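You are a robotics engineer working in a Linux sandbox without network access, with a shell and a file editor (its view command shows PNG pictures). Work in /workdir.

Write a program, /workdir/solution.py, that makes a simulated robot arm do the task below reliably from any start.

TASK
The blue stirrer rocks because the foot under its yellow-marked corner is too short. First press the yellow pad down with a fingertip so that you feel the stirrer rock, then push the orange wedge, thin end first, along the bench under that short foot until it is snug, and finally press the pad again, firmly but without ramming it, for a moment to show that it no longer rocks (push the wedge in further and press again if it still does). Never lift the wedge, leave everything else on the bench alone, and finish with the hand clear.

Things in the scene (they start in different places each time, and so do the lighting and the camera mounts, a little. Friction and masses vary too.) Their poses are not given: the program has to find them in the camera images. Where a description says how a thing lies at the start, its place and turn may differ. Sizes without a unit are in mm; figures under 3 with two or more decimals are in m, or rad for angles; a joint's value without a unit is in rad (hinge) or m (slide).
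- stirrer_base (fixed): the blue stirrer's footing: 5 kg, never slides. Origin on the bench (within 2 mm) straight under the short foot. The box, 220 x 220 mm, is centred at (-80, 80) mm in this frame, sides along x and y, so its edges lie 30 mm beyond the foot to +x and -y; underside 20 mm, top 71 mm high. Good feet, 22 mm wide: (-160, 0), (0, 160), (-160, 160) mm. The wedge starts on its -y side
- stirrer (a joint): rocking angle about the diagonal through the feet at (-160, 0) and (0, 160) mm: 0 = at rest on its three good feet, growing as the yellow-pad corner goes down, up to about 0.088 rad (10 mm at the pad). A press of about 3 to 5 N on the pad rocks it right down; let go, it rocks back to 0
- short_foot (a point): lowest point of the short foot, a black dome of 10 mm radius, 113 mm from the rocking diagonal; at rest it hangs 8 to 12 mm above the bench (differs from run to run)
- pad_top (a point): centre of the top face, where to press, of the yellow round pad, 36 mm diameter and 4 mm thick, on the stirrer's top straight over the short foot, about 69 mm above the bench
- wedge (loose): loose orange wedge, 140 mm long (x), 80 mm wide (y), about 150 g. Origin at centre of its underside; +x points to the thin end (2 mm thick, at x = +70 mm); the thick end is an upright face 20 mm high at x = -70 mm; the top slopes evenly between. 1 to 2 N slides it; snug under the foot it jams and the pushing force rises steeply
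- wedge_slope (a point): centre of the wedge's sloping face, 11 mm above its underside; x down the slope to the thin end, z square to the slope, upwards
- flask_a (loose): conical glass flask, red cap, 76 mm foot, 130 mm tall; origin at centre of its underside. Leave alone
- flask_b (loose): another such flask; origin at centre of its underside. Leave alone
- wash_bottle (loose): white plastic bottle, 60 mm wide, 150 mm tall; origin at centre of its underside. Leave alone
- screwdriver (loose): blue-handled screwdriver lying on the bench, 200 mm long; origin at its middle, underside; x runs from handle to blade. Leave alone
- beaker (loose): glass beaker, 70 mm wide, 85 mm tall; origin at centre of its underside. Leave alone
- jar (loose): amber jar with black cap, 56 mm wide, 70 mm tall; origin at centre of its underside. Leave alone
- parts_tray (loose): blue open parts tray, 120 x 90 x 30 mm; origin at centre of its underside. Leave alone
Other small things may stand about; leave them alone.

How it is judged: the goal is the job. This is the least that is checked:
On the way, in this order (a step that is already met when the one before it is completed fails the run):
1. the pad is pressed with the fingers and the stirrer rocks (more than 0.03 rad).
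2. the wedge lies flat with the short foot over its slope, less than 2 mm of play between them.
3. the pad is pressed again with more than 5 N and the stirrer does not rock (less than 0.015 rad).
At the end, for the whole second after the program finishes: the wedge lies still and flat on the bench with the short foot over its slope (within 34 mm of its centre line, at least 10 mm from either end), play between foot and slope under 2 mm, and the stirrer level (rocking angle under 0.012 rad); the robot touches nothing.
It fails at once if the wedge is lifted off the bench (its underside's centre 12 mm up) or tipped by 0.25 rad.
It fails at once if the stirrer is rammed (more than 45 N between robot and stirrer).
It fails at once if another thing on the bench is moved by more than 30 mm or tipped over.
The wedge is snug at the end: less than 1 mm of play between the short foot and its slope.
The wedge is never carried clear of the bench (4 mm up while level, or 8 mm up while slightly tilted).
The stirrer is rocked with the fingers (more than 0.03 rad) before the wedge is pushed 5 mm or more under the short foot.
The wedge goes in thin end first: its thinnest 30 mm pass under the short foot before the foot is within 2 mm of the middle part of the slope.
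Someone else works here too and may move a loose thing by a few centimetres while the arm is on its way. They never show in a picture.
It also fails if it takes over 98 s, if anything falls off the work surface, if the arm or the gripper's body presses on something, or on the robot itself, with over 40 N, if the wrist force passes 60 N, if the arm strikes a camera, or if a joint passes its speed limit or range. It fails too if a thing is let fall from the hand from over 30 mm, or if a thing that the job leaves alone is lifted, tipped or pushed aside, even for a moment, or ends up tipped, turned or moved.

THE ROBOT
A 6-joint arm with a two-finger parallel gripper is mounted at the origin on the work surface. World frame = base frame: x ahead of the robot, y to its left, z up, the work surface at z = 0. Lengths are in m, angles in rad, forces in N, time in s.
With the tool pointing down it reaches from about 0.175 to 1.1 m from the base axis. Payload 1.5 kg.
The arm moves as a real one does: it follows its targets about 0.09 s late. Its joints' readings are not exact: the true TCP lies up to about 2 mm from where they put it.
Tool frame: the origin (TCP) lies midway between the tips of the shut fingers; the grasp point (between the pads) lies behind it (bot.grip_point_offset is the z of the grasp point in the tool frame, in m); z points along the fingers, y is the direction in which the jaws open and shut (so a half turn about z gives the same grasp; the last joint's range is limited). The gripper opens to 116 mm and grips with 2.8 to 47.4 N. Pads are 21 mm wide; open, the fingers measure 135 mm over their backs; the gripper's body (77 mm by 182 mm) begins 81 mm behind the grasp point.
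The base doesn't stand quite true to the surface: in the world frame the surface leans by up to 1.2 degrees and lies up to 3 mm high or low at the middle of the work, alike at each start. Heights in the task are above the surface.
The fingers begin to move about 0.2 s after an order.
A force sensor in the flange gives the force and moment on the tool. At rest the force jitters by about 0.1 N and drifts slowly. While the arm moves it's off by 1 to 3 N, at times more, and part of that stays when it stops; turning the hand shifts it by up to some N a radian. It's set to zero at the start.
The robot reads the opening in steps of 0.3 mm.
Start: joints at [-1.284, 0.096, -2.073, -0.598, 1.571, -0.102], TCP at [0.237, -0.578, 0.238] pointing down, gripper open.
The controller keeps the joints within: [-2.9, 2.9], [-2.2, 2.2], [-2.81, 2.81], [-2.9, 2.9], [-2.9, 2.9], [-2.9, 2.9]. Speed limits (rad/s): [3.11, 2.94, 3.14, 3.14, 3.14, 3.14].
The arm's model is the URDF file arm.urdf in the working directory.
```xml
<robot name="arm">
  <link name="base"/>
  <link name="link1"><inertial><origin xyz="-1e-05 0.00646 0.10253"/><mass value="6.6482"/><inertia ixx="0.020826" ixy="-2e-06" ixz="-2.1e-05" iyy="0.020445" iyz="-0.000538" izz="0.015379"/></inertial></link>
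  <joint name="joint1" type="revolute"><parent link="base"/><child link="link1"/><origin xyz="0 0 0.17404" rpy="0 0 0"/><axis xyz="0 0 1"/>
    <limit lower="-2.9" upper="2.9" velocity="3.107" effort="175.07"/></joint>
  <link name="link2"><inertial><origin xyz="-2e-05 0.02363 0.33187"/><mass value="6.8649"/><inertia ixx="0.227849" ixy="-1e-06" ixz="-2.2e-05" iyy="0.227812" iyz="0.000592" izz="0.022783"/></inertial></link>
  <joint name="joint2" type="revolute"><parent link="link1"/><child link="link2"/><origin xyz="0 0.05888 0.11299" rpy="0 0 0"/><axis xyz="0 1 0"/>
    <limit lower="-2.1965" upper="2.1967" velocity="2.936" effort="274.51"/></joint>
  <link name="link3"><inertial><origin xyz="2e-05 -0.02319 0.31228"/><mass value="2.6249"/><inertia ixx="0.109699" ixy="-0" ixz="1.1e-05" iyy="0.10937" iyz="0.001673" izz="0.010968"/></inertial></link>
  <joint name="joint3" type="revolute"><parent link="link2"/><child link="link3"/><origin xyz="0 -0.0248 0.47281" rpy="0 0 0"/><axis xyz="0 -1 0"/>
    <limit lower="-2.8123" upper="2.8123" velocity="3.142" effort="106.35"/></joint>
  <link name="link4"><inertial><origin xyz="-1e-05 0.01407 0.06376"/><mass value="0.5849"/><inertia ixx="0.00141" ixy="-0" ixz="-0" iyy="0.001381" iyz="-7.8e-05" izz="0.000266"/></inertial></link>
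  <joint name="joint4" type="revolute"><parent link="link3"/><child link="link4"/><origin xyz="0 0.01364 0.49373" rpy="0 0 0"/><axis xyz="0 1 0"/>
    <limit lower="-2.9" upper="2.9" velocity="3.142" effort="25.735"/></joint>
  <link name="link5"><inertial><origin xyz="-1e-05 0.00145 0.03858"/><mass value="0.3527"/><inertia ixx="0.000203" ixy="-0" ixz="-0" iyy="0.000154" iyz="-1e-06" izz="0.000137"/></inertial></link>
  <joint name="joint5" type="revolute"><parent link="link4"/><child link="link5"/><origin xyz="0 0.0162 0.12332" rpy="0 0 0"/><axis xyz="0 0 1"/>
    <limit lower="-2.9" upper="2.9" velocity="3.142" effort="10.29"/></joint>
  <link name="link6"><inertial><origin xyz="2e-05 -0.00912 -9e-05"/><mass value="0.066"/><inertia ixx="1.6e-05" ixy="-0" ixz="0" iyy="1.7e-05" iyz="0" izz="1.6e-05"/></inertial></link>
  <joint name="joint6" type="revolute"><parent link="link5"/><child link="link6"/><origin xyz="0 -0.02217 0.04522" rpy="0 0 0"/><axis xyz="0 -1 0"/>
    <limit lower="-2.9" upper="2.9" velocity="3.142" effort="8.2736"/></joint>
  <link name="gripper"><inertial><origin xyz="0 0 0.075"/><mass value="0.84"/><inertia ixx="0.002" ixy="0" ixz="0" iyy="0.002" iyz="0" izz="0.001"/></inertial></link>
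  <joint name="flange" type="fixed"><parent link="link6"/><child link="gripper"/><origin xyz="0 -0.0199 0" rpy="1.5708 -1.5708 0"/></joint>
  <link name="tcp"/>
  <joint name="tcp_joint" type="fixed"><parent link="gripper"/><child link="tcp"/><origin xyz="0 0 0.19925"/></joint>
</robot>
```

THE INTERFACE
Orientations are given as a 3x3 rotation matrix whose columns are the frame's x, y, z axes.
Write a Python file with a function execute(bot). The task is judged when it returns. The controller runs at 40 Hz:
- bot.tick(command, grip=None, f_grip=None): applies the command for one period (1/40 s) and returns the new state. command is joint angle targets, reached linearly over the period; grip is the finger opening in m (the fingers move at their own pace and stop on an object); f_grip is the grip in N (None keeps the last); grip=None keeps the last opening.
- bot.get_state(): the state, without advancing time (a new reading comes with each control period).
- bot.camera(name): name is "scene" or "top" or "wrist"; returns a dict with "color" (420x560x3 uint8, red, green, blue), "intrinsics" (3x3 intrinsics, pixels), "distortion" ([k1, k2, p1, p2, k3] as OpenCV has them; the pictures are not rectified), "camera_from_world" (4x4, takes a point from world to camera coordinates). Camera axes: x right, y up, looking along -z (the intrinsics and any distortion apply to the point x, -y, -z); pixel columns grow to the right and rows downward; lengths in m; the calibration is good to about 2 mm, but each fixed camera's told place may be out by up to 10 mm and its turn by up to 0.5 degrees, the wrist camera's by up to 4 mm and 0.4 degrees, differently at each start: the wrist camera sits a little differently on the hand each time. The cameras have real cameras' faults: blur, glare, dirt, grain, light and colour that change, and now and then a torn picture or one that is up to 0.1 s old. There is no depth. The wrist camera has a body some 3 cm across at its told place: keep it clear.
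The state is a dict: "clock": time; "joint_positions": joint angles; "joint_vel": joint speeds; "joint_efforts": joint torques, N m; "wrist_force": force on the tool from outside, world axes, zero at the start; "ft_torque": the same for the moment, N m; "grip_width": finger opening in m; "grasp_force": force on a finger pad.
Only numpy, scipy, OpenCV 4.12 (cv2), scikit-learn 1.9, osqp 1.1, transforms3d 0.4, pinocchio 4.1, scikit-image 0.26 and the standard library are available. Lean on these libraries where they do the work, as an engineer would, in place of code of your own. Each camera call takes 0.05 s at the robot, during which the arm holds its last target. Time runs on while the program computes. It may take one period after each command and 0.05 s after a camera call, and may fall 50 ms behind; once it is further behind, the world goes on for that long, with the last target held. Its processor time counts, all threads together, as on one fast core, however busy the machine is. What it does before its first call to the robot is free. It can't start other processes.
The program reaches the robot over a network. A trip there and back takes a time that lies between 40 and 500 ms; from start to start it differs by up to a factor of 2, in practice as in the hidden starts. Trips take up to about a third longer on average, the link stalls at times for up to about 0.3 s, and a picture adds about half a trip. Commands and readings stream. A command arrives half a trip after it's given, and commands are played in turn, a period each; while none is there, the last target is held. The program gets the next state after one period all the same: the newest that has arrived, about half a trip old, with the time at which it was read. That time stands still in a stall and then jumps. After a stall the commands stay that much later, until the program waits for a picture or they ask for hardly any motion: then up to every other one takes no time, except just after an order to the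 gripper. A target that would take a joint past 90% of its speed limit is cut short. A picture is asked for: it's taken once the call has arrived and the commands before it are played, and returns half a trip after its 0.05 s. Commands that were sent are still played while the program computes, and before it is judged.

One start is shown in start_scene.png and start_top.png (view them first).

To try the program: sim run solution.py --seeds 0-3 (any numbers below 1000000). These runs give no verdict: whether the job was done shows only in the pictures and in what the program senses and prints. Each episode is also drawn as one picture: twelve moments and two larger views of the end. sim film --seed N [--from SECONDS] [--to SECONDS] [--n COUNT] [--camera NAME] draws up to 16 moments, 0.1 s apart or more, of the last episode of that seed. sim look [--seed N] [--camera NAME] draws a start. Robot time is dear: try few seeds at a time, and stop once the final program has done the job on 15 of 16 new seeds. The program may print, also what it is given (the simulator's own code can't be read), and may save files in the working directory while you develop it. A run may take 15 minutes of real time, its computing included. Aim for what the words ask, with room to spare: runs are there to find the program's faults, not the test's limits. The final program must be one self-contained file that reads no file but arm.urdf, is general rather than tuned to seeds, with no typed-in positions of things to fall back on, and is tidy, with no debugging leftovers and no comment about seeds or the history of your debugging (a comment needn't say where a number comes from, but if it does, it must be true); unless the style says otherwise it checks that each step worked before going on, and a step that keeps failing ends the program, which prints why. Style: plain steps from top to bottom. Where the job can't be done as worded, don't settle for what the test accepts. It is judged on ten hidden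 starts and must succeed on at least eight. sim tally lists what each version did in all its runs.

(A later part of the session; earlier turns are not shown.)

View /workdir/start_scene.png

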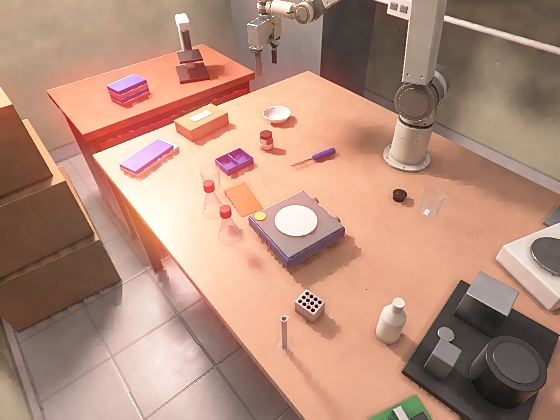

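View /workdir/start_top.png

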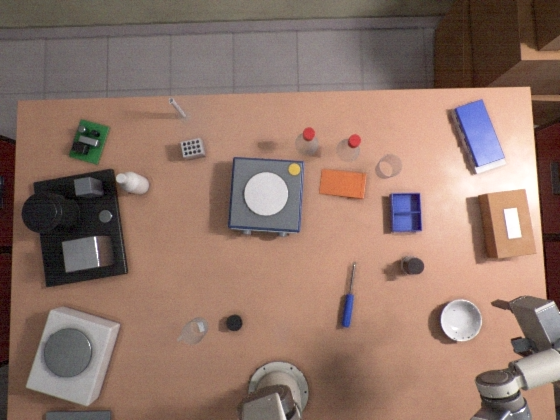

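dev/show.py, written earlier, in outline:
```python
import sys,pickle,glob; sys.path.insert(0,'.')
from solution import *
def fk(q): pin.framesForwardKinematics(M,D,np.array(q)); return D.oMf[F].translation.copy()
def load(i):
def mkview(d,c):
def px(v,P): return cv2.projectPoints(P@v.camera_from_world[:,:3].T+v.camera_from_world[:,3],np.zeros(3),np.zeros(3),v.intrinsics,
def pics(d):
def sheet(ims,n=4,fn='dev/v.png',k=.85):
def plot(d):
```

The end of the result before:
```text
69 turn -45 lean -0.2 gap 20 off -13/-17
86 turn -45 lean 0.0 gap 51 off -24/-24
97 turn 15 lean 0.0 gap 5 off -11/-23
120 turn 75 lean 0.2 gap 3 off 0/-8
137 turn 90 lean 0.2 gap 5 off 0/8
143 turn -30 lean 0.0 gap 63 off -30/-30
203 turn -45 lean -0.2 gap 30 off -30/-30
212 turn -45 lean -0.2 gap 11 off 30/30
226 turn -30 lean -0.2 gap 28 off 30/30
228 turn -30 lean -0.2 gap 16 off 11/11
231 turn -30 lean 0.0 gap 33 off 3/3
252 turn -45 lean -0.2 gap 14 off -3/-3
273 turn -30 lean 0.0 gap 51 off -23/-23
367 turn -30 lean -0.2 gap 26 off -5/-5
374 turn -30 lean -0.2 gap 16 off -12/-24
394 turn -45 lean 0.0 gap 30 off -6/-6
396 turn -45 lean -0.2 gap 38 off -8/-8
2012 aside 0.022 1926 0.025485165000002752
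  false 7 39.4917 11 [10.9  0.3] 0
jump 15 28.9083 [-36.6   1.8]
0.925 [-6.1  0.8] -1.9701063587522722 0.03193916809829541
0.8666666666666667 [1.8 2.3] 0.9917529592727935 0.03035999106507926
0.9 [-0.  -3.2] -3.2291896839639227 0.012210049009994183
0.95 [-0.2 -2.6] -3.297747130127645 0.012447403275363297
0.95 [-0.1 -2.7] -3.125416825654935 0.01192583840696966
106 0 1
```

```bash
cd /workdir; cat solution.py dev/rec.py dev/extra.py > dev/run.py; for s in 2012 2014 212; do sim run dev/run.py --seeds $s | grep -v drawn; done; sim tally | tail -1; python3 dev/show.py -3 -2 -1
```

View /workdir/dev/v.png

```text
seed 2012: ran (59.51 s, 0.05 s of it while the program computed)
  peaks (forces smoothed over 0.04 s; joint_speed as a share of its limit): {'wrist_N': 29.86, 'joint_speed': 0.32}
  printed:
    first press: the pad went down 9.8 mm
    wedge jammed at 11 N, 68 mm under the foot, which is 20 mm off its centre line
    test press: the pad went down 0.2 mm and was held with 23 N
    done: the stirrer no longer rocks
    dev/rec/1799224473874083237.pkl
1 run
seed 2014: ran (71.38 s, 0.06 s of it while the program computed)
  peaks (forces smoothed over 0.04 s; joint_speed as a share of its limit): {'wrist_N': 22.67, 'joint_speed': 0.55}
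  printed:
    first press: the pad went down 9.4 mm
    wedge jammed at 10 N, 76 mm under the foot, which is 1 mm off its centre line
    test press: the pad went down 0.2 mm and was held with 18 N
    done: the stirrer no longer rocks
    dev/rec/1799224550839455867.pkl
1 run
seed 212: ran (62.68 s)
  peaks (forces smoothed over 0.04 s; joint_speed as a share of its limit): {'wrist_N': 19.83, 'joint_speed': 0.54}
  printed:
    first press: the pad went down 9.4 mm
    wedge jammed at 8 N, 86 mm under the foot, which is 3 mm off its centre line
    test press: the pad went down 0.2 mm and was held with 15 N
    done: the stirrer no longer rocks
    dev/rec/1799224616927068325.pkl
1 run
The program as it stands hasn't run.
```

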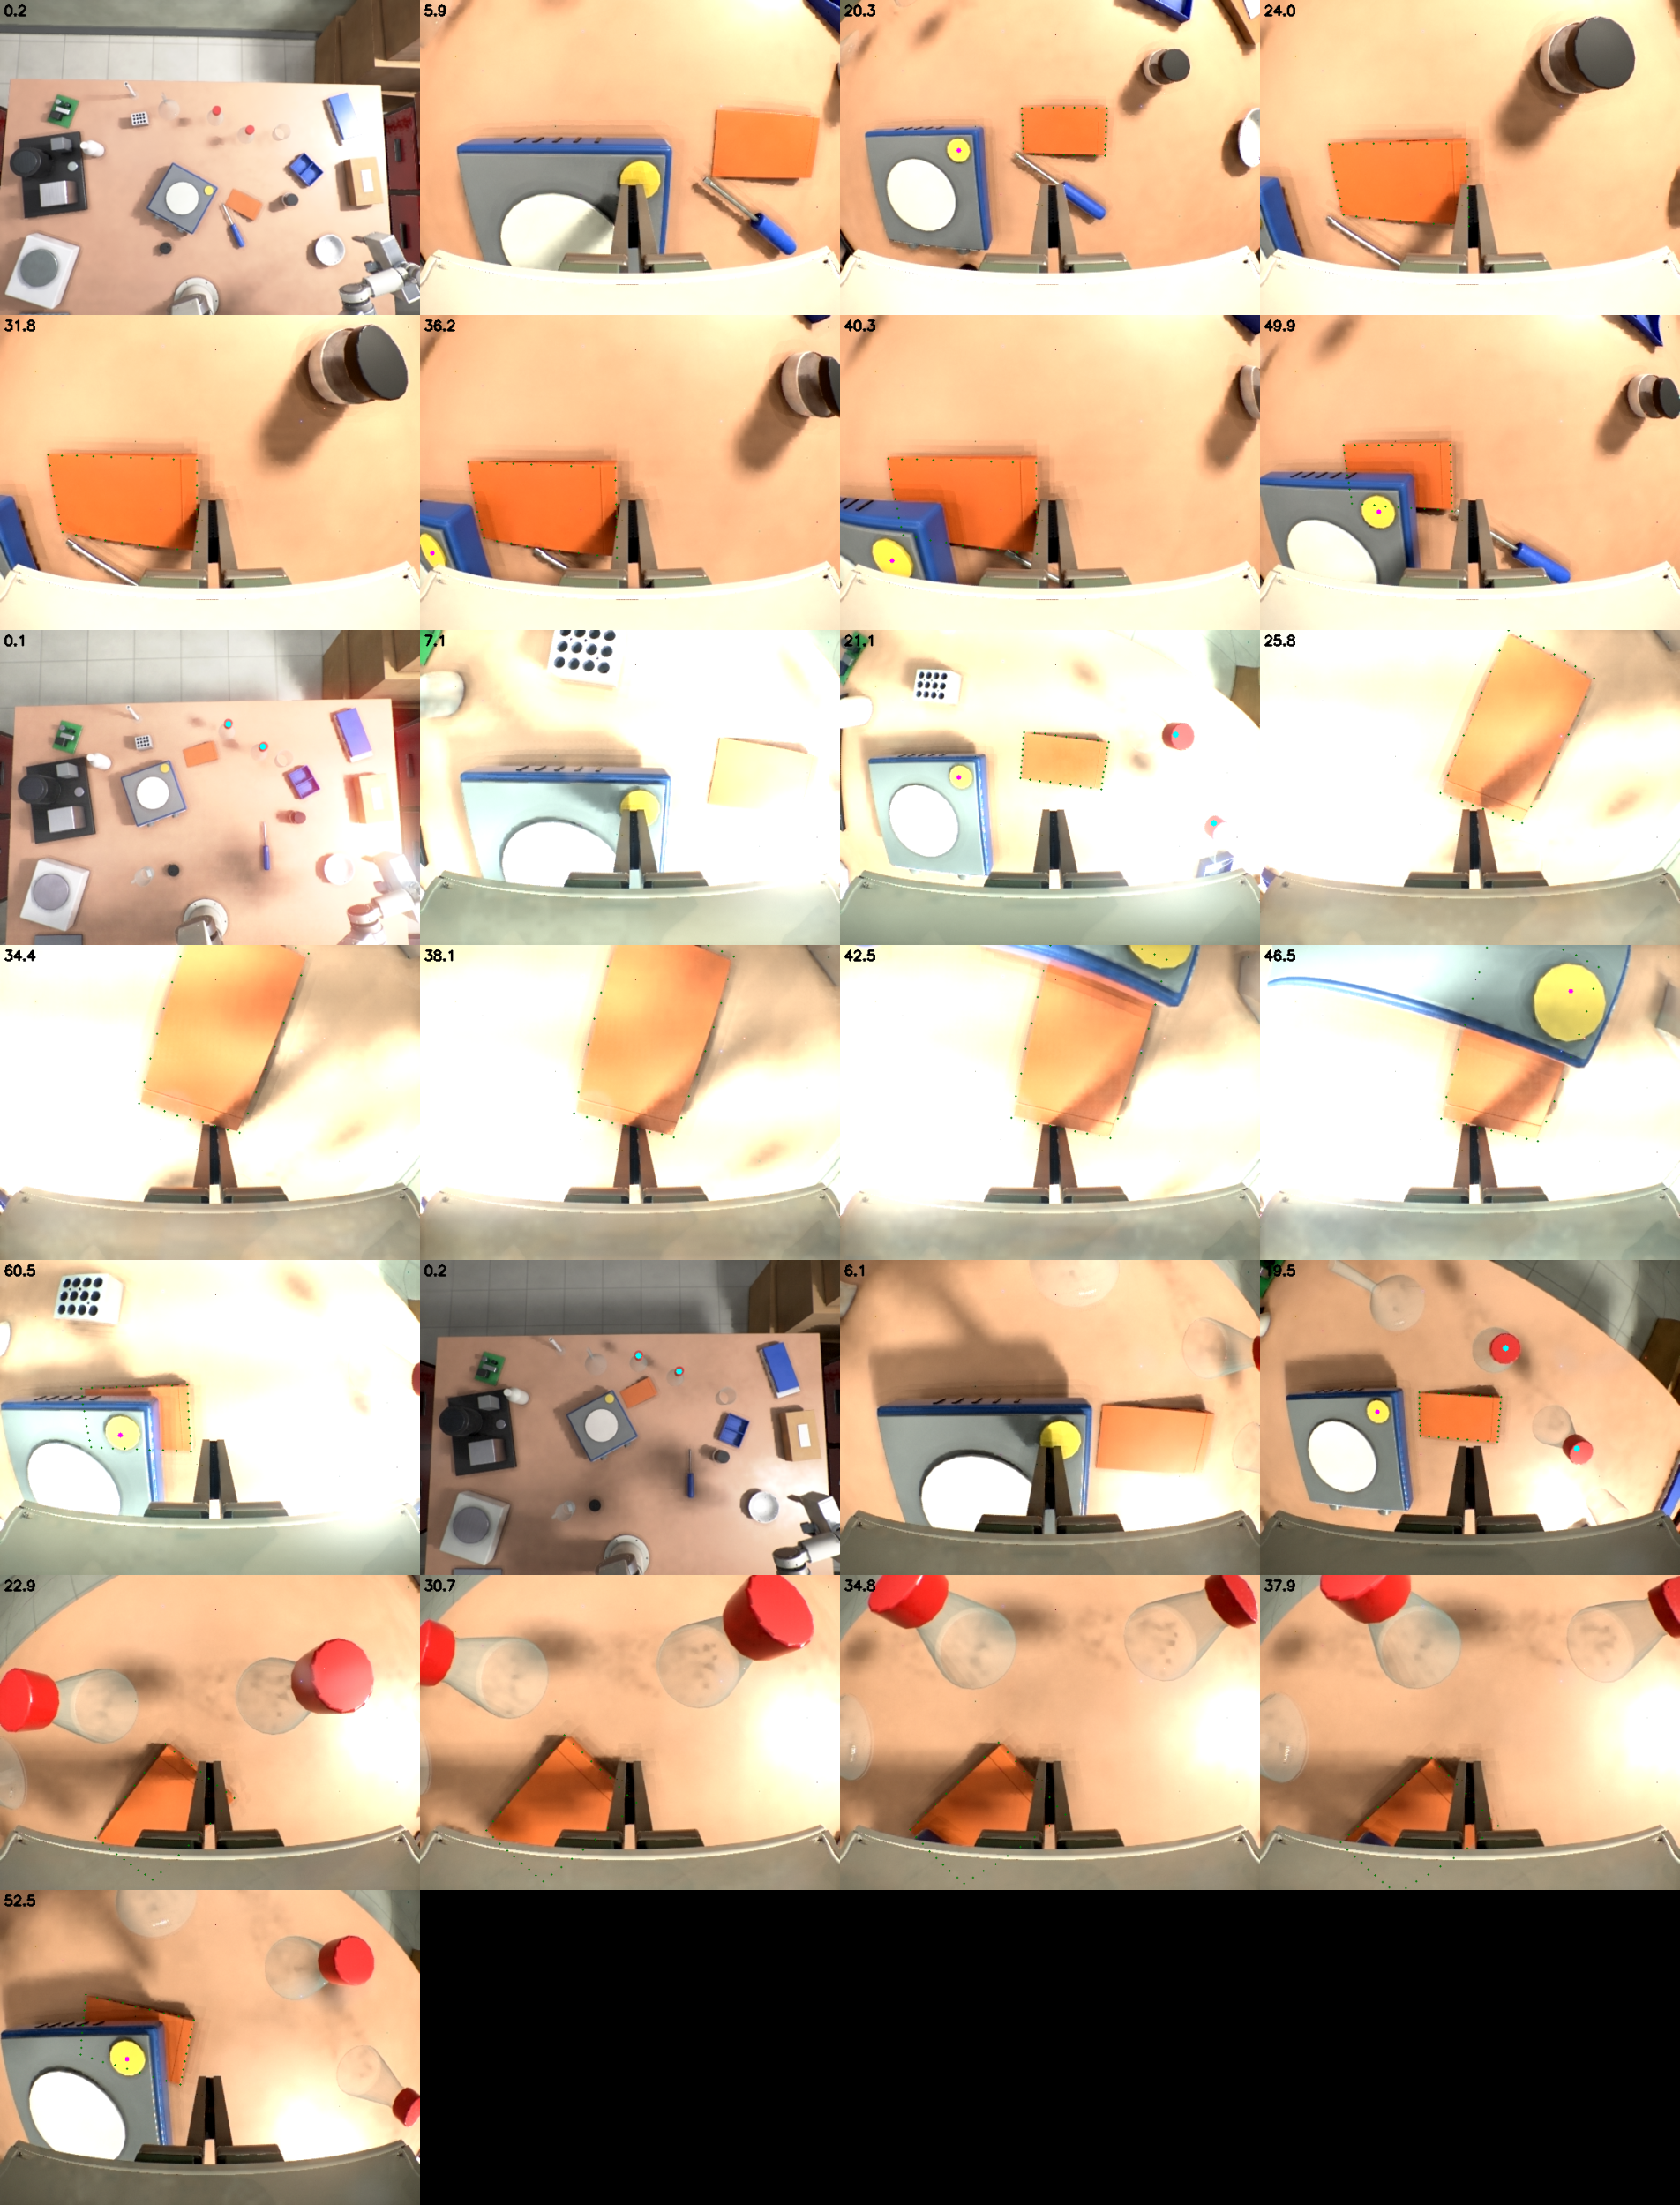

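```bash
cd /workdir; sim tally | tail -2; awk 'length>115' solution.py; sim run solution.py --seeds 3000-3007 | grep -v drawn; sim tally solution.py | tail -1
```

```text
version 13, dev/run.py: 3 runs, on seeds 212,2012,2014; peak wrist force 30 N, highest fall 0 mm, largest shift of a thing to be left alone 4 mm
The program as it stands hasn't run.
seed 3000: ran (60.2 s, 0.17 s of it while the program computed)
  peaks (forces smoothed over 0.04 s; joint_speed as a share of its limit): {'wrist_N': 20.38, 'joint_speed': 0.41}
  printed:
    first press: the pad went down 9.5 mm
    wedge jammed at 9 N, 73 mm under the foot, which is 3 mm off its centre line
    test press: the pad went down 0.2 mm and was held with 15 N
    done: the stirrer no longer rocks
seed 3001: ran (54.96 s, 0.19 s of it while the program computed)
  peaks (forces smoothed over 0.04 s; joint_speed as a share of its limit): {'wrist_N': 19.58, 'joint_speed': 0.29}
  printed:
    first press: the pad went down 9.7 mm
    wedge jammed at 9 N, 70 mm under the foot, which is 1 mm off its centre line
    test press: the pad went down 0.2 mm and was held with 16 N
    done: the stirrer no longer rocks
seed 3002: ran (61.93 s, 0.12 s of it while the program computed)
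  peaks (forces smoothed over 0.04 s; joint_speed as a share of its limit): {'wrist_N': 24.17, 'joint_speed': 0.29}
  printed:
    first press: the pad went down 9.5 mm
    wedge jammed at 9 N, 79 mm under the foot, which is 1 mm off its centre line
    test press: the pad went down 0.2 mm and was held with 19 N
    done: the stirrer no longer rocks
seed 3003: ran (59.21 s, 0.08 s of it while the program computed)
  peaks (forces smoothed over 0.04 s; joint_speed as a share of its limit): {'wrist_N': 22.77, 'joint_speed': 0.35}
  printed:
    first press: the pad went down 9.6 mm
    wedge jammed at 9 N, 75 mm under the foot, which is 0 mm off its centre line
    test press: the pad went down 0.2 mm and was held with 19 N
    done: the stirrer no longer rocks
seed 3004: ran (59.7 s, 0.3 s of it while the program computed)
  peaks (forces smoothed over 0.04 s; joint_speed as a share of its limit): {'wrist_N': 18.47, 'joint_speed': 0.56}
  printed:
    first press: the pad went down 9.5 mm
    wedge jammed at 9 N, 83 mm under the foot, which is 3 mm off its centre line
    test press: the pad went down 0.2 mm and was held with 15 N
    done: the stirrer no longer rocks
seed 3005: ran (61.34 s, 0.17 s of it while the program computed)
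  peaks (forces smoothed over 0.04 s; joint_speed as a share of its limit): {'wrist_N': 22.56, 'joint_speed': 0.3}
  printed:
    first press: the pad went down 9.7 mm
    wedge jammed at 10 N, 82 mm under the foot, which is 0 mm off its centre line
    test press: the pad went down 0.2 mm and was held with 18 N
    done: the stirrer no longer rocks
seed 3006: ran (55.51 s, 0.24 s of it while the program computed)
  peaks (forces smoothed over 0.04 s; joint_speed as a share of its limit): {'wrist_N': 23.22, 'joint_speed': 0.49}
  printed:
    first press: the pad went down 9.7 mm
    wedge jammed at 9 N, 72 mm under the foot, which is 2 mm off its centre line
    test press: the pad went down 0.2 mm and was held with 19 N
    done: the stirrer no longer rocks
seed 3007: ran (62.6 s, 0.07 s of it while the program computed)
  peaks (forces smoothed over 0.04 s; joint_speed as a share of its limit): {'wrist_N': 20.1, 'joint_speed': 0.53}
  printed:
    first press: the pad went down 9.7 mm
    wedge jammed at 8 N, 72 mm under the foot, which is 2 mm off its centre line
    test press: the pad went down 0.2 mm and was held with 16 N
    done: the stirrer no longer rocks
8 run
version 14, solution.py as it stands: 8 runs, on seeds 3000-3007; peak wrist force 24 N, highest fall 0 mm, largest shift of a thing to be left alone 0 mm
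```

```bash
cd /workdir; sim run solution.py --seeds 3008-3015 | grep -v drawn; sim tally solution.py | tail -1
for s in 2012 2014 212 $(seq 3000 3015); do cp $(sim film --seed $s --camera scene --n 2 | awk '{print $2}') dev/ends/scene_$s.png; done;  for s in 2012 2014 212; do cp $(sim film --seed $s --camera top --n 2 | awk '{print $2}') dev/ends/top_$s.png; done
python3 - <<'E'
import sys; sys.path.insert(0,'dev')
from show import *
def diff(cam,s,sl):
    im=cv2.GaussianBlur(cv2.imread(f'dev/ends/{cam}_{s}.png').astype(float),(0,0),.7); a,b=im[:,:600],im[:,600:]
    d=np.clip(.35*a+70+3*(b-a),0,255).astype(np.uint8)[sl].copy(); cv2.putText(d,str(s),(2,14),0,.5,(0,255,255)); return d
T,S=np.s_[100:360,180:490],np.s_[110:370,130:440]
sheet([diff(c,s,sl) for c,sl in(('top',T),('scene',S)) for s in(2012,2014,212)],3,'dev/v.png',2)
sheet([diff('scene',s,S) for s in range(3000,3016)],4,'dev/f.png',1.5)
E
```

View /workdir/dev/v.png

View /workdir/dev/f.png

```text
seed 3008: ran (63.94 s, 0.05 s of it while the program computed)
  peaks (forces smoothed over 0.04 s; joint_speed as a share of its limit): {'wrist_N': 25.36, 'joint_speed': 0.49}
  printed:
    first press: the pad went down 9.7 mm
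    wedge jammed at 11 N, 73 mm under the foot, which is 3 mm off its centre line
    test press: the pad went down 0.3 mm and was held with 20 N
    done: the stirrer no longer rocks
seed 3009: ran (62.0 s, 0.12 s of it while the program computed)
  peaks (forces smoothed over 0.04 s; joint_speed as a share of its limit): {'wrist_N': 18.13, 'joint_speed': 0.53}
  printed:
    first press: the pad went down 9.7 mm
    wedge jammed at 9 N, 62 mm under the foot, which is 0 mm off its centre line
    test press: the pad went down 0.2 mm and was held with 15 N
    done: the stirrer no longer rocks
seed 3010: ran (59.02 s)
  peaks (forces smoothed over 0.04 s; joint_speed as a share of its limit): {'wrist_N': 19.43, 'joint_speed': 0.4}
  printed:
    first press: the pad went down 9.7 mm
    wedge jammed at 9 N, 61 mm under the foot, which is 1 mm off its centre line
    test press: the pad went down 0.2 mm and was held with 16 N
    done: the stirrer no longer rocks
seed 3011: ran (60.83 s, 0.11 s of it while the program computed)
  peaks (forces smoothed over 0.04 s; joint_speed as a share of its limit): {'wrist_N': 20.36, 'joint_speed': 0.52}
  printed:
    first press: the pad went down 9.7 mm
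    wedge jammed at 9 N, 54 mm under the foot, which is 5 mm off its centre line
    test press: the pad went down 0.2 mm and was held with 15 N
    done: the stirrer no longer rocks
seed 3012: ran (57.53 s, 0.05 s of it while the program computed)
  peaks (forces smoothed over 0.04 s; joint_speed as a share of its limit): {'wrist_N': 19.34, 'joint_speed': 0.3}
  printed:
    first press: the pad went down 9.6 mm
    wedge jammed at 9 N, 67 mm under the foot, which is 1 mm off its centre line
    test press: the pad went down 0.2 mm and was held with 15 N
    done: the stirrer no longer rocks
seed 3013: ran (59.22 s, 0.11 s of it while the program computed)
  peaks (forces smoothed over 0.04 s; joint_speed as a share of its limit): {'wrist_N': 20.0, 'joint_speed': 0.31}
  printed:
    first press: the pad went down 9.6 mm
    wedge jammed at 10 N, 67 mm under the foot, which is 2 mm off its centre line
    test press: the pad went down 0.2 mm and was held with 16 N
    done: the stirrer no longer rocks
seed 3014: ran (60.08 s, 0.06 s of it while the program computed)
  peaks (forces smoothed over 0.04 s; joint_speed as a share of its limit): {'wrist_N': 22.58, 'joint_speed': 0.33}
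  printed:
    first press: the pad went down 9.5 mm
    wedge jammed at 10 N, 83 mm under the foot, which is 1 mm off its centre line
    test press: the pad went down 0.2 mm and was held with 18 N
    done: the stirrer no longer rocks
seed 3015: ran (58.12 s, 0.05 s of it while the program computed)
  peaks (forces smoothed over 0.04 s; joint_speed as a share of its limit): {'wrist_N': 23.59, 'joint_speed': 0.29}
  printed:
    first press: the pad went down 9.8 mm
    wedge jammed at 10 N, 58 mm under the foot, which is 3 mm off its centre line
    test press: the pad went down 0.2 mm and was held with 19 N
    done: the stirrer no longer rocks
8 run
version 14, solution.py as it stands: 16 runs, on seeds 3000-3015; peak wrist force 25 N, highest fall 0 mm, largest shift of a thing to be left alone 0 mm
```

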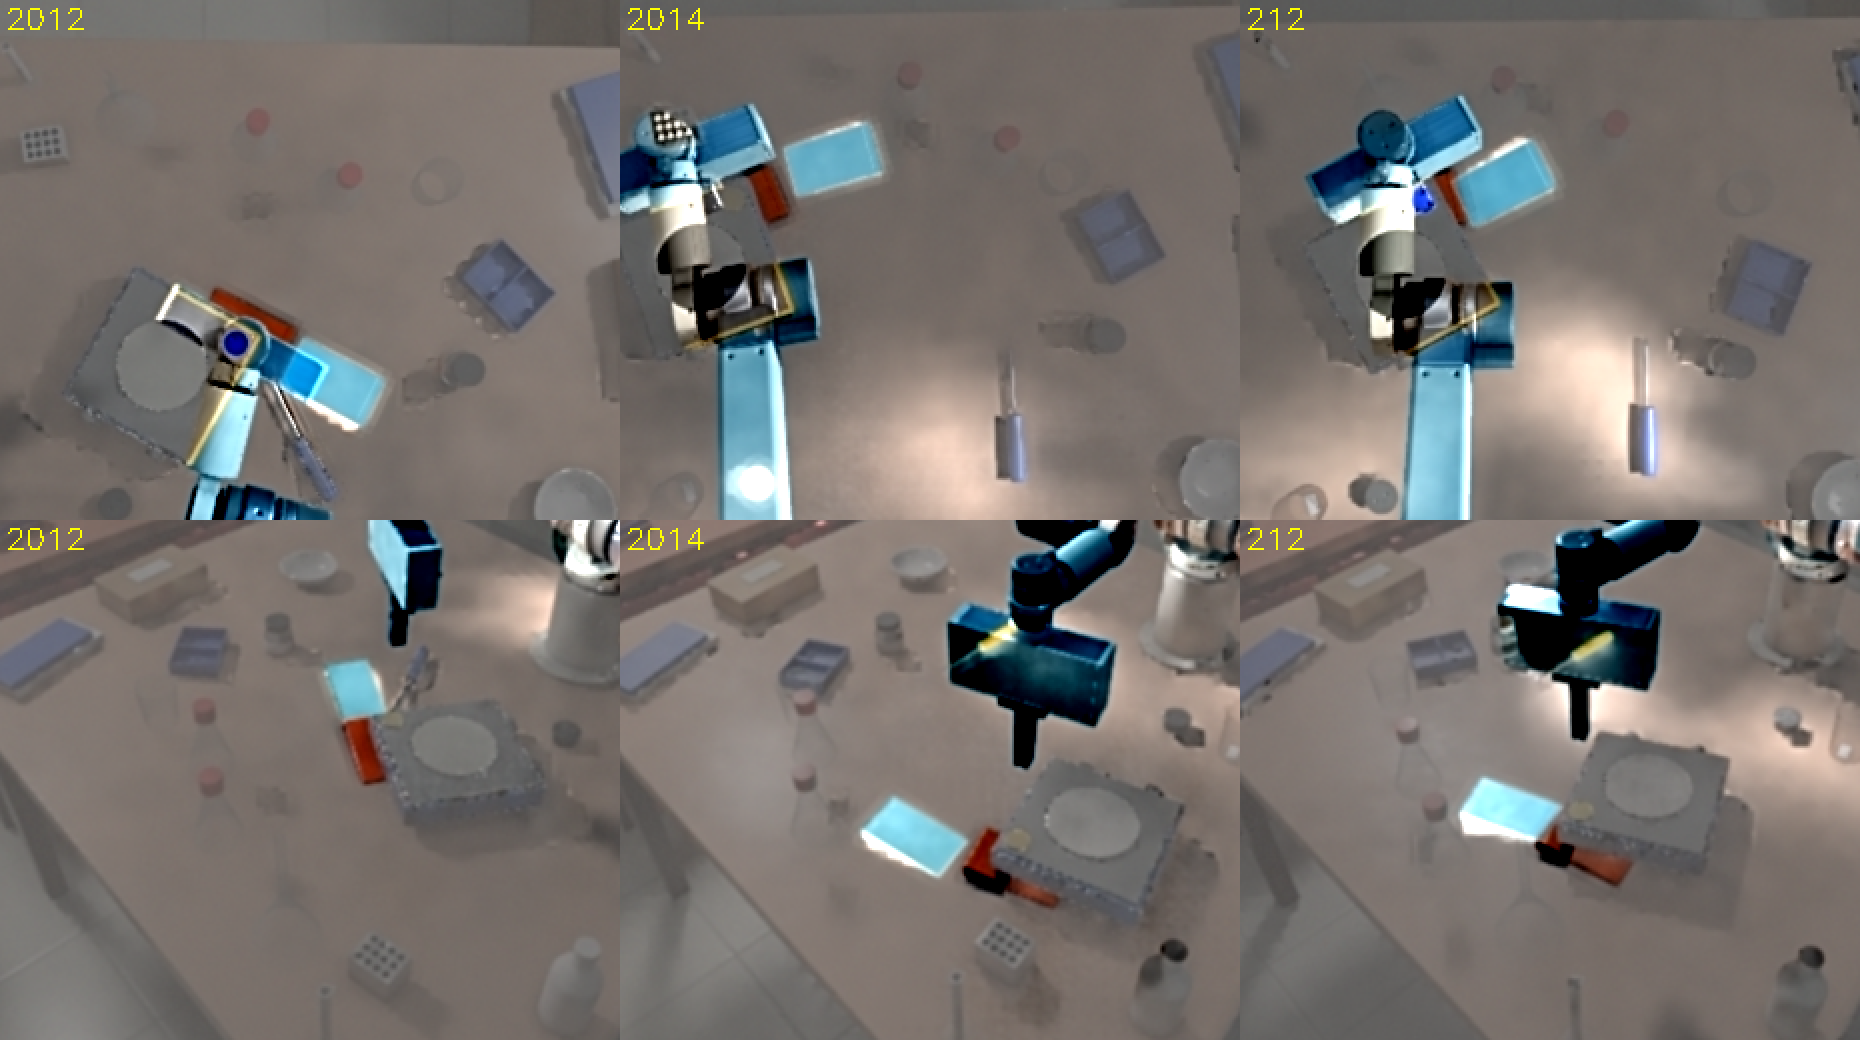

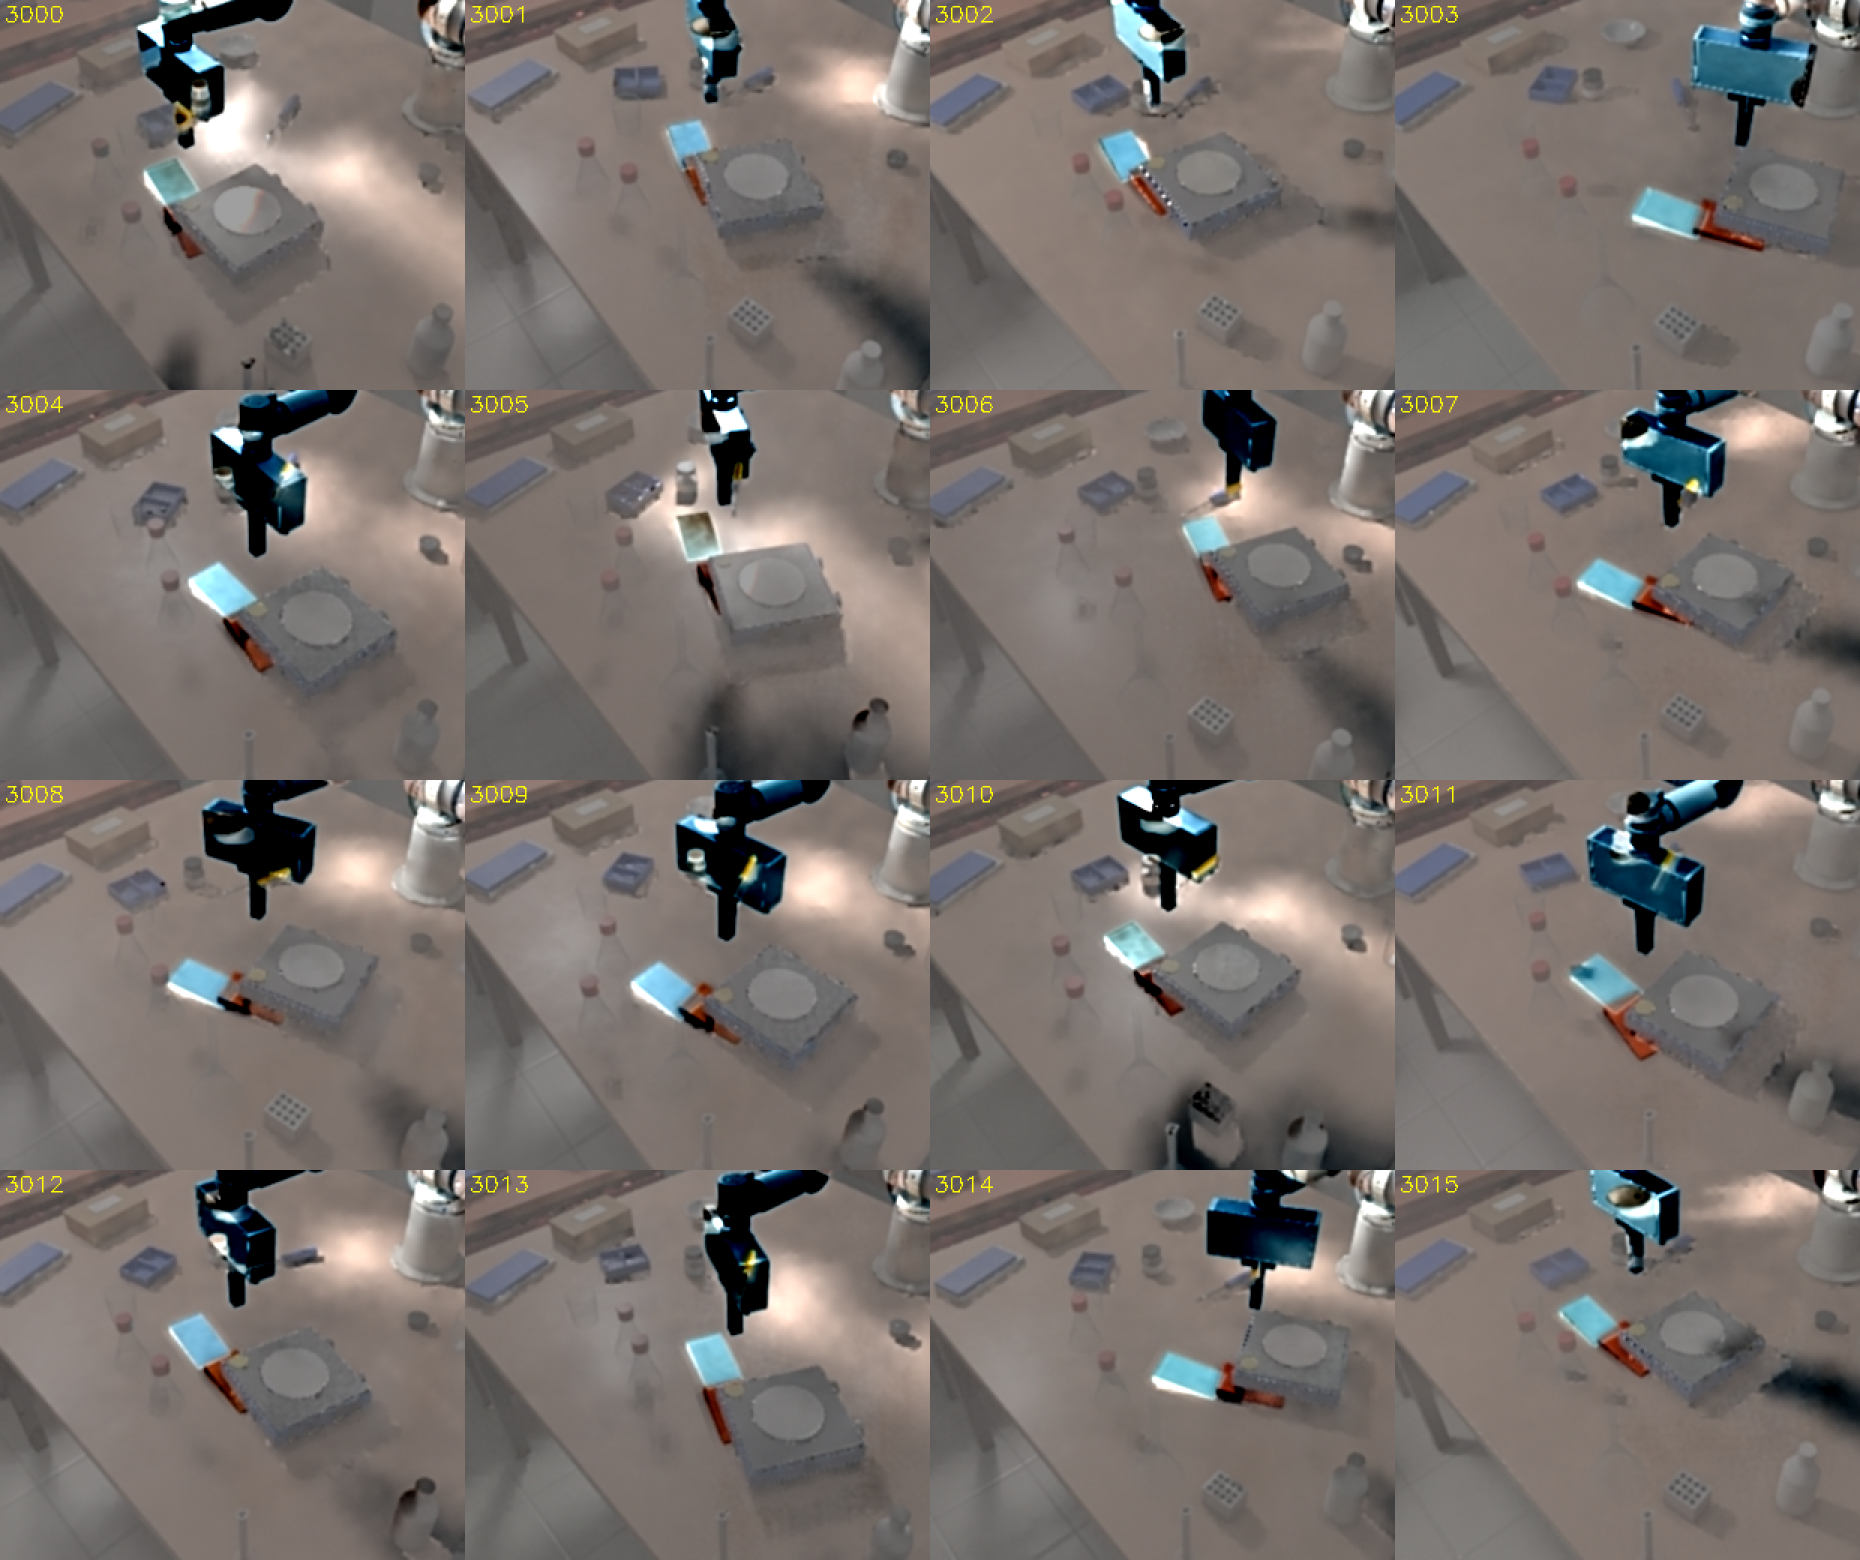

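```bash
cd /workdir && sim tally | tail -40; ls -l solution.py; wc -l solution.py; python3 -m py_compile solution.py && echo compiles; grep -n -i -E "seed|debug|open\(|imwrite|np\.save" solution.py
```

```text
versions 1-2: 2 runs
version 3, dev/run.py: 1 runs, on seeds 0; peak wrist force 27 N, highest fall 0 mm, largest shift of a thing to be left alone 0 mm
version 4, dev/run.py: 3 runs, on seeds 9,48,73; peak wrist force 22 N, highest fall 0 mm, largest shift of a thing to be left alone 2 mm
version 5, dev/run.py: 4 runs, on seeds 48,62,113,120; peak wrist force 24 N, highest fall 0 mm, largest shift of a thing to be left alone 0 mm
version 6, dev/run.py: 4 runs, on seeds 120,1000-1002; peak wrist force 24 N, highest fall 0 mm, largest shift of a thing to be left alone 0 mm
version 7, dev/run.py: 1 runs, on seeds 48; peak wrist force 22 N, highest fall 0 mm, largest shift of a thing to be left alone 0 mm
version 8, dev/run.py: 1 runs, on seeds 73; peak wrist force 20 N, highest fall 0 mm, largest shift of a thing to be left alone 0 mm
version 9, dev/run.py: 1 runs, on seeds 48; peak wrist force 22 N, highest fall 0 mm, largest shift of a thing to be left alone 0 mm
version 10, dev/run.py: 1 runs, on seeds 73; peak wrist force 20 N, highest fall 0 mm, largest shift of a thing to be left alone 0 mm
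version 11, solution.py: 16 runs, on seeds 2000-2015; peak wrist force 29 N, highest fall 0 mm, largest shift of a thing to be left alone 22 mm
version 12, dev/run.py: 1 runs, on seeds 2014; peak wrist force 16 N, highest fall 0 mm, largest shift of a thing to be left alone 0 mm
version 13, dev/run.py: 3 runs, on seeds 212,2012,2014; peak wrist force 30 N, highest fall 0 mm, largest shift of a thing to be left alone 4 mm
version 14, solution.py as it stands: 16 runs, on seeds 3000-3015; peak wrist force 25 N, highest fall 0 mm, largest shift of a thing to be left alone 0 mm
-rw-r--r-- 1 agent agent 33777 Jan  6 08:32 solution.py
709 solution.py
compiles
```

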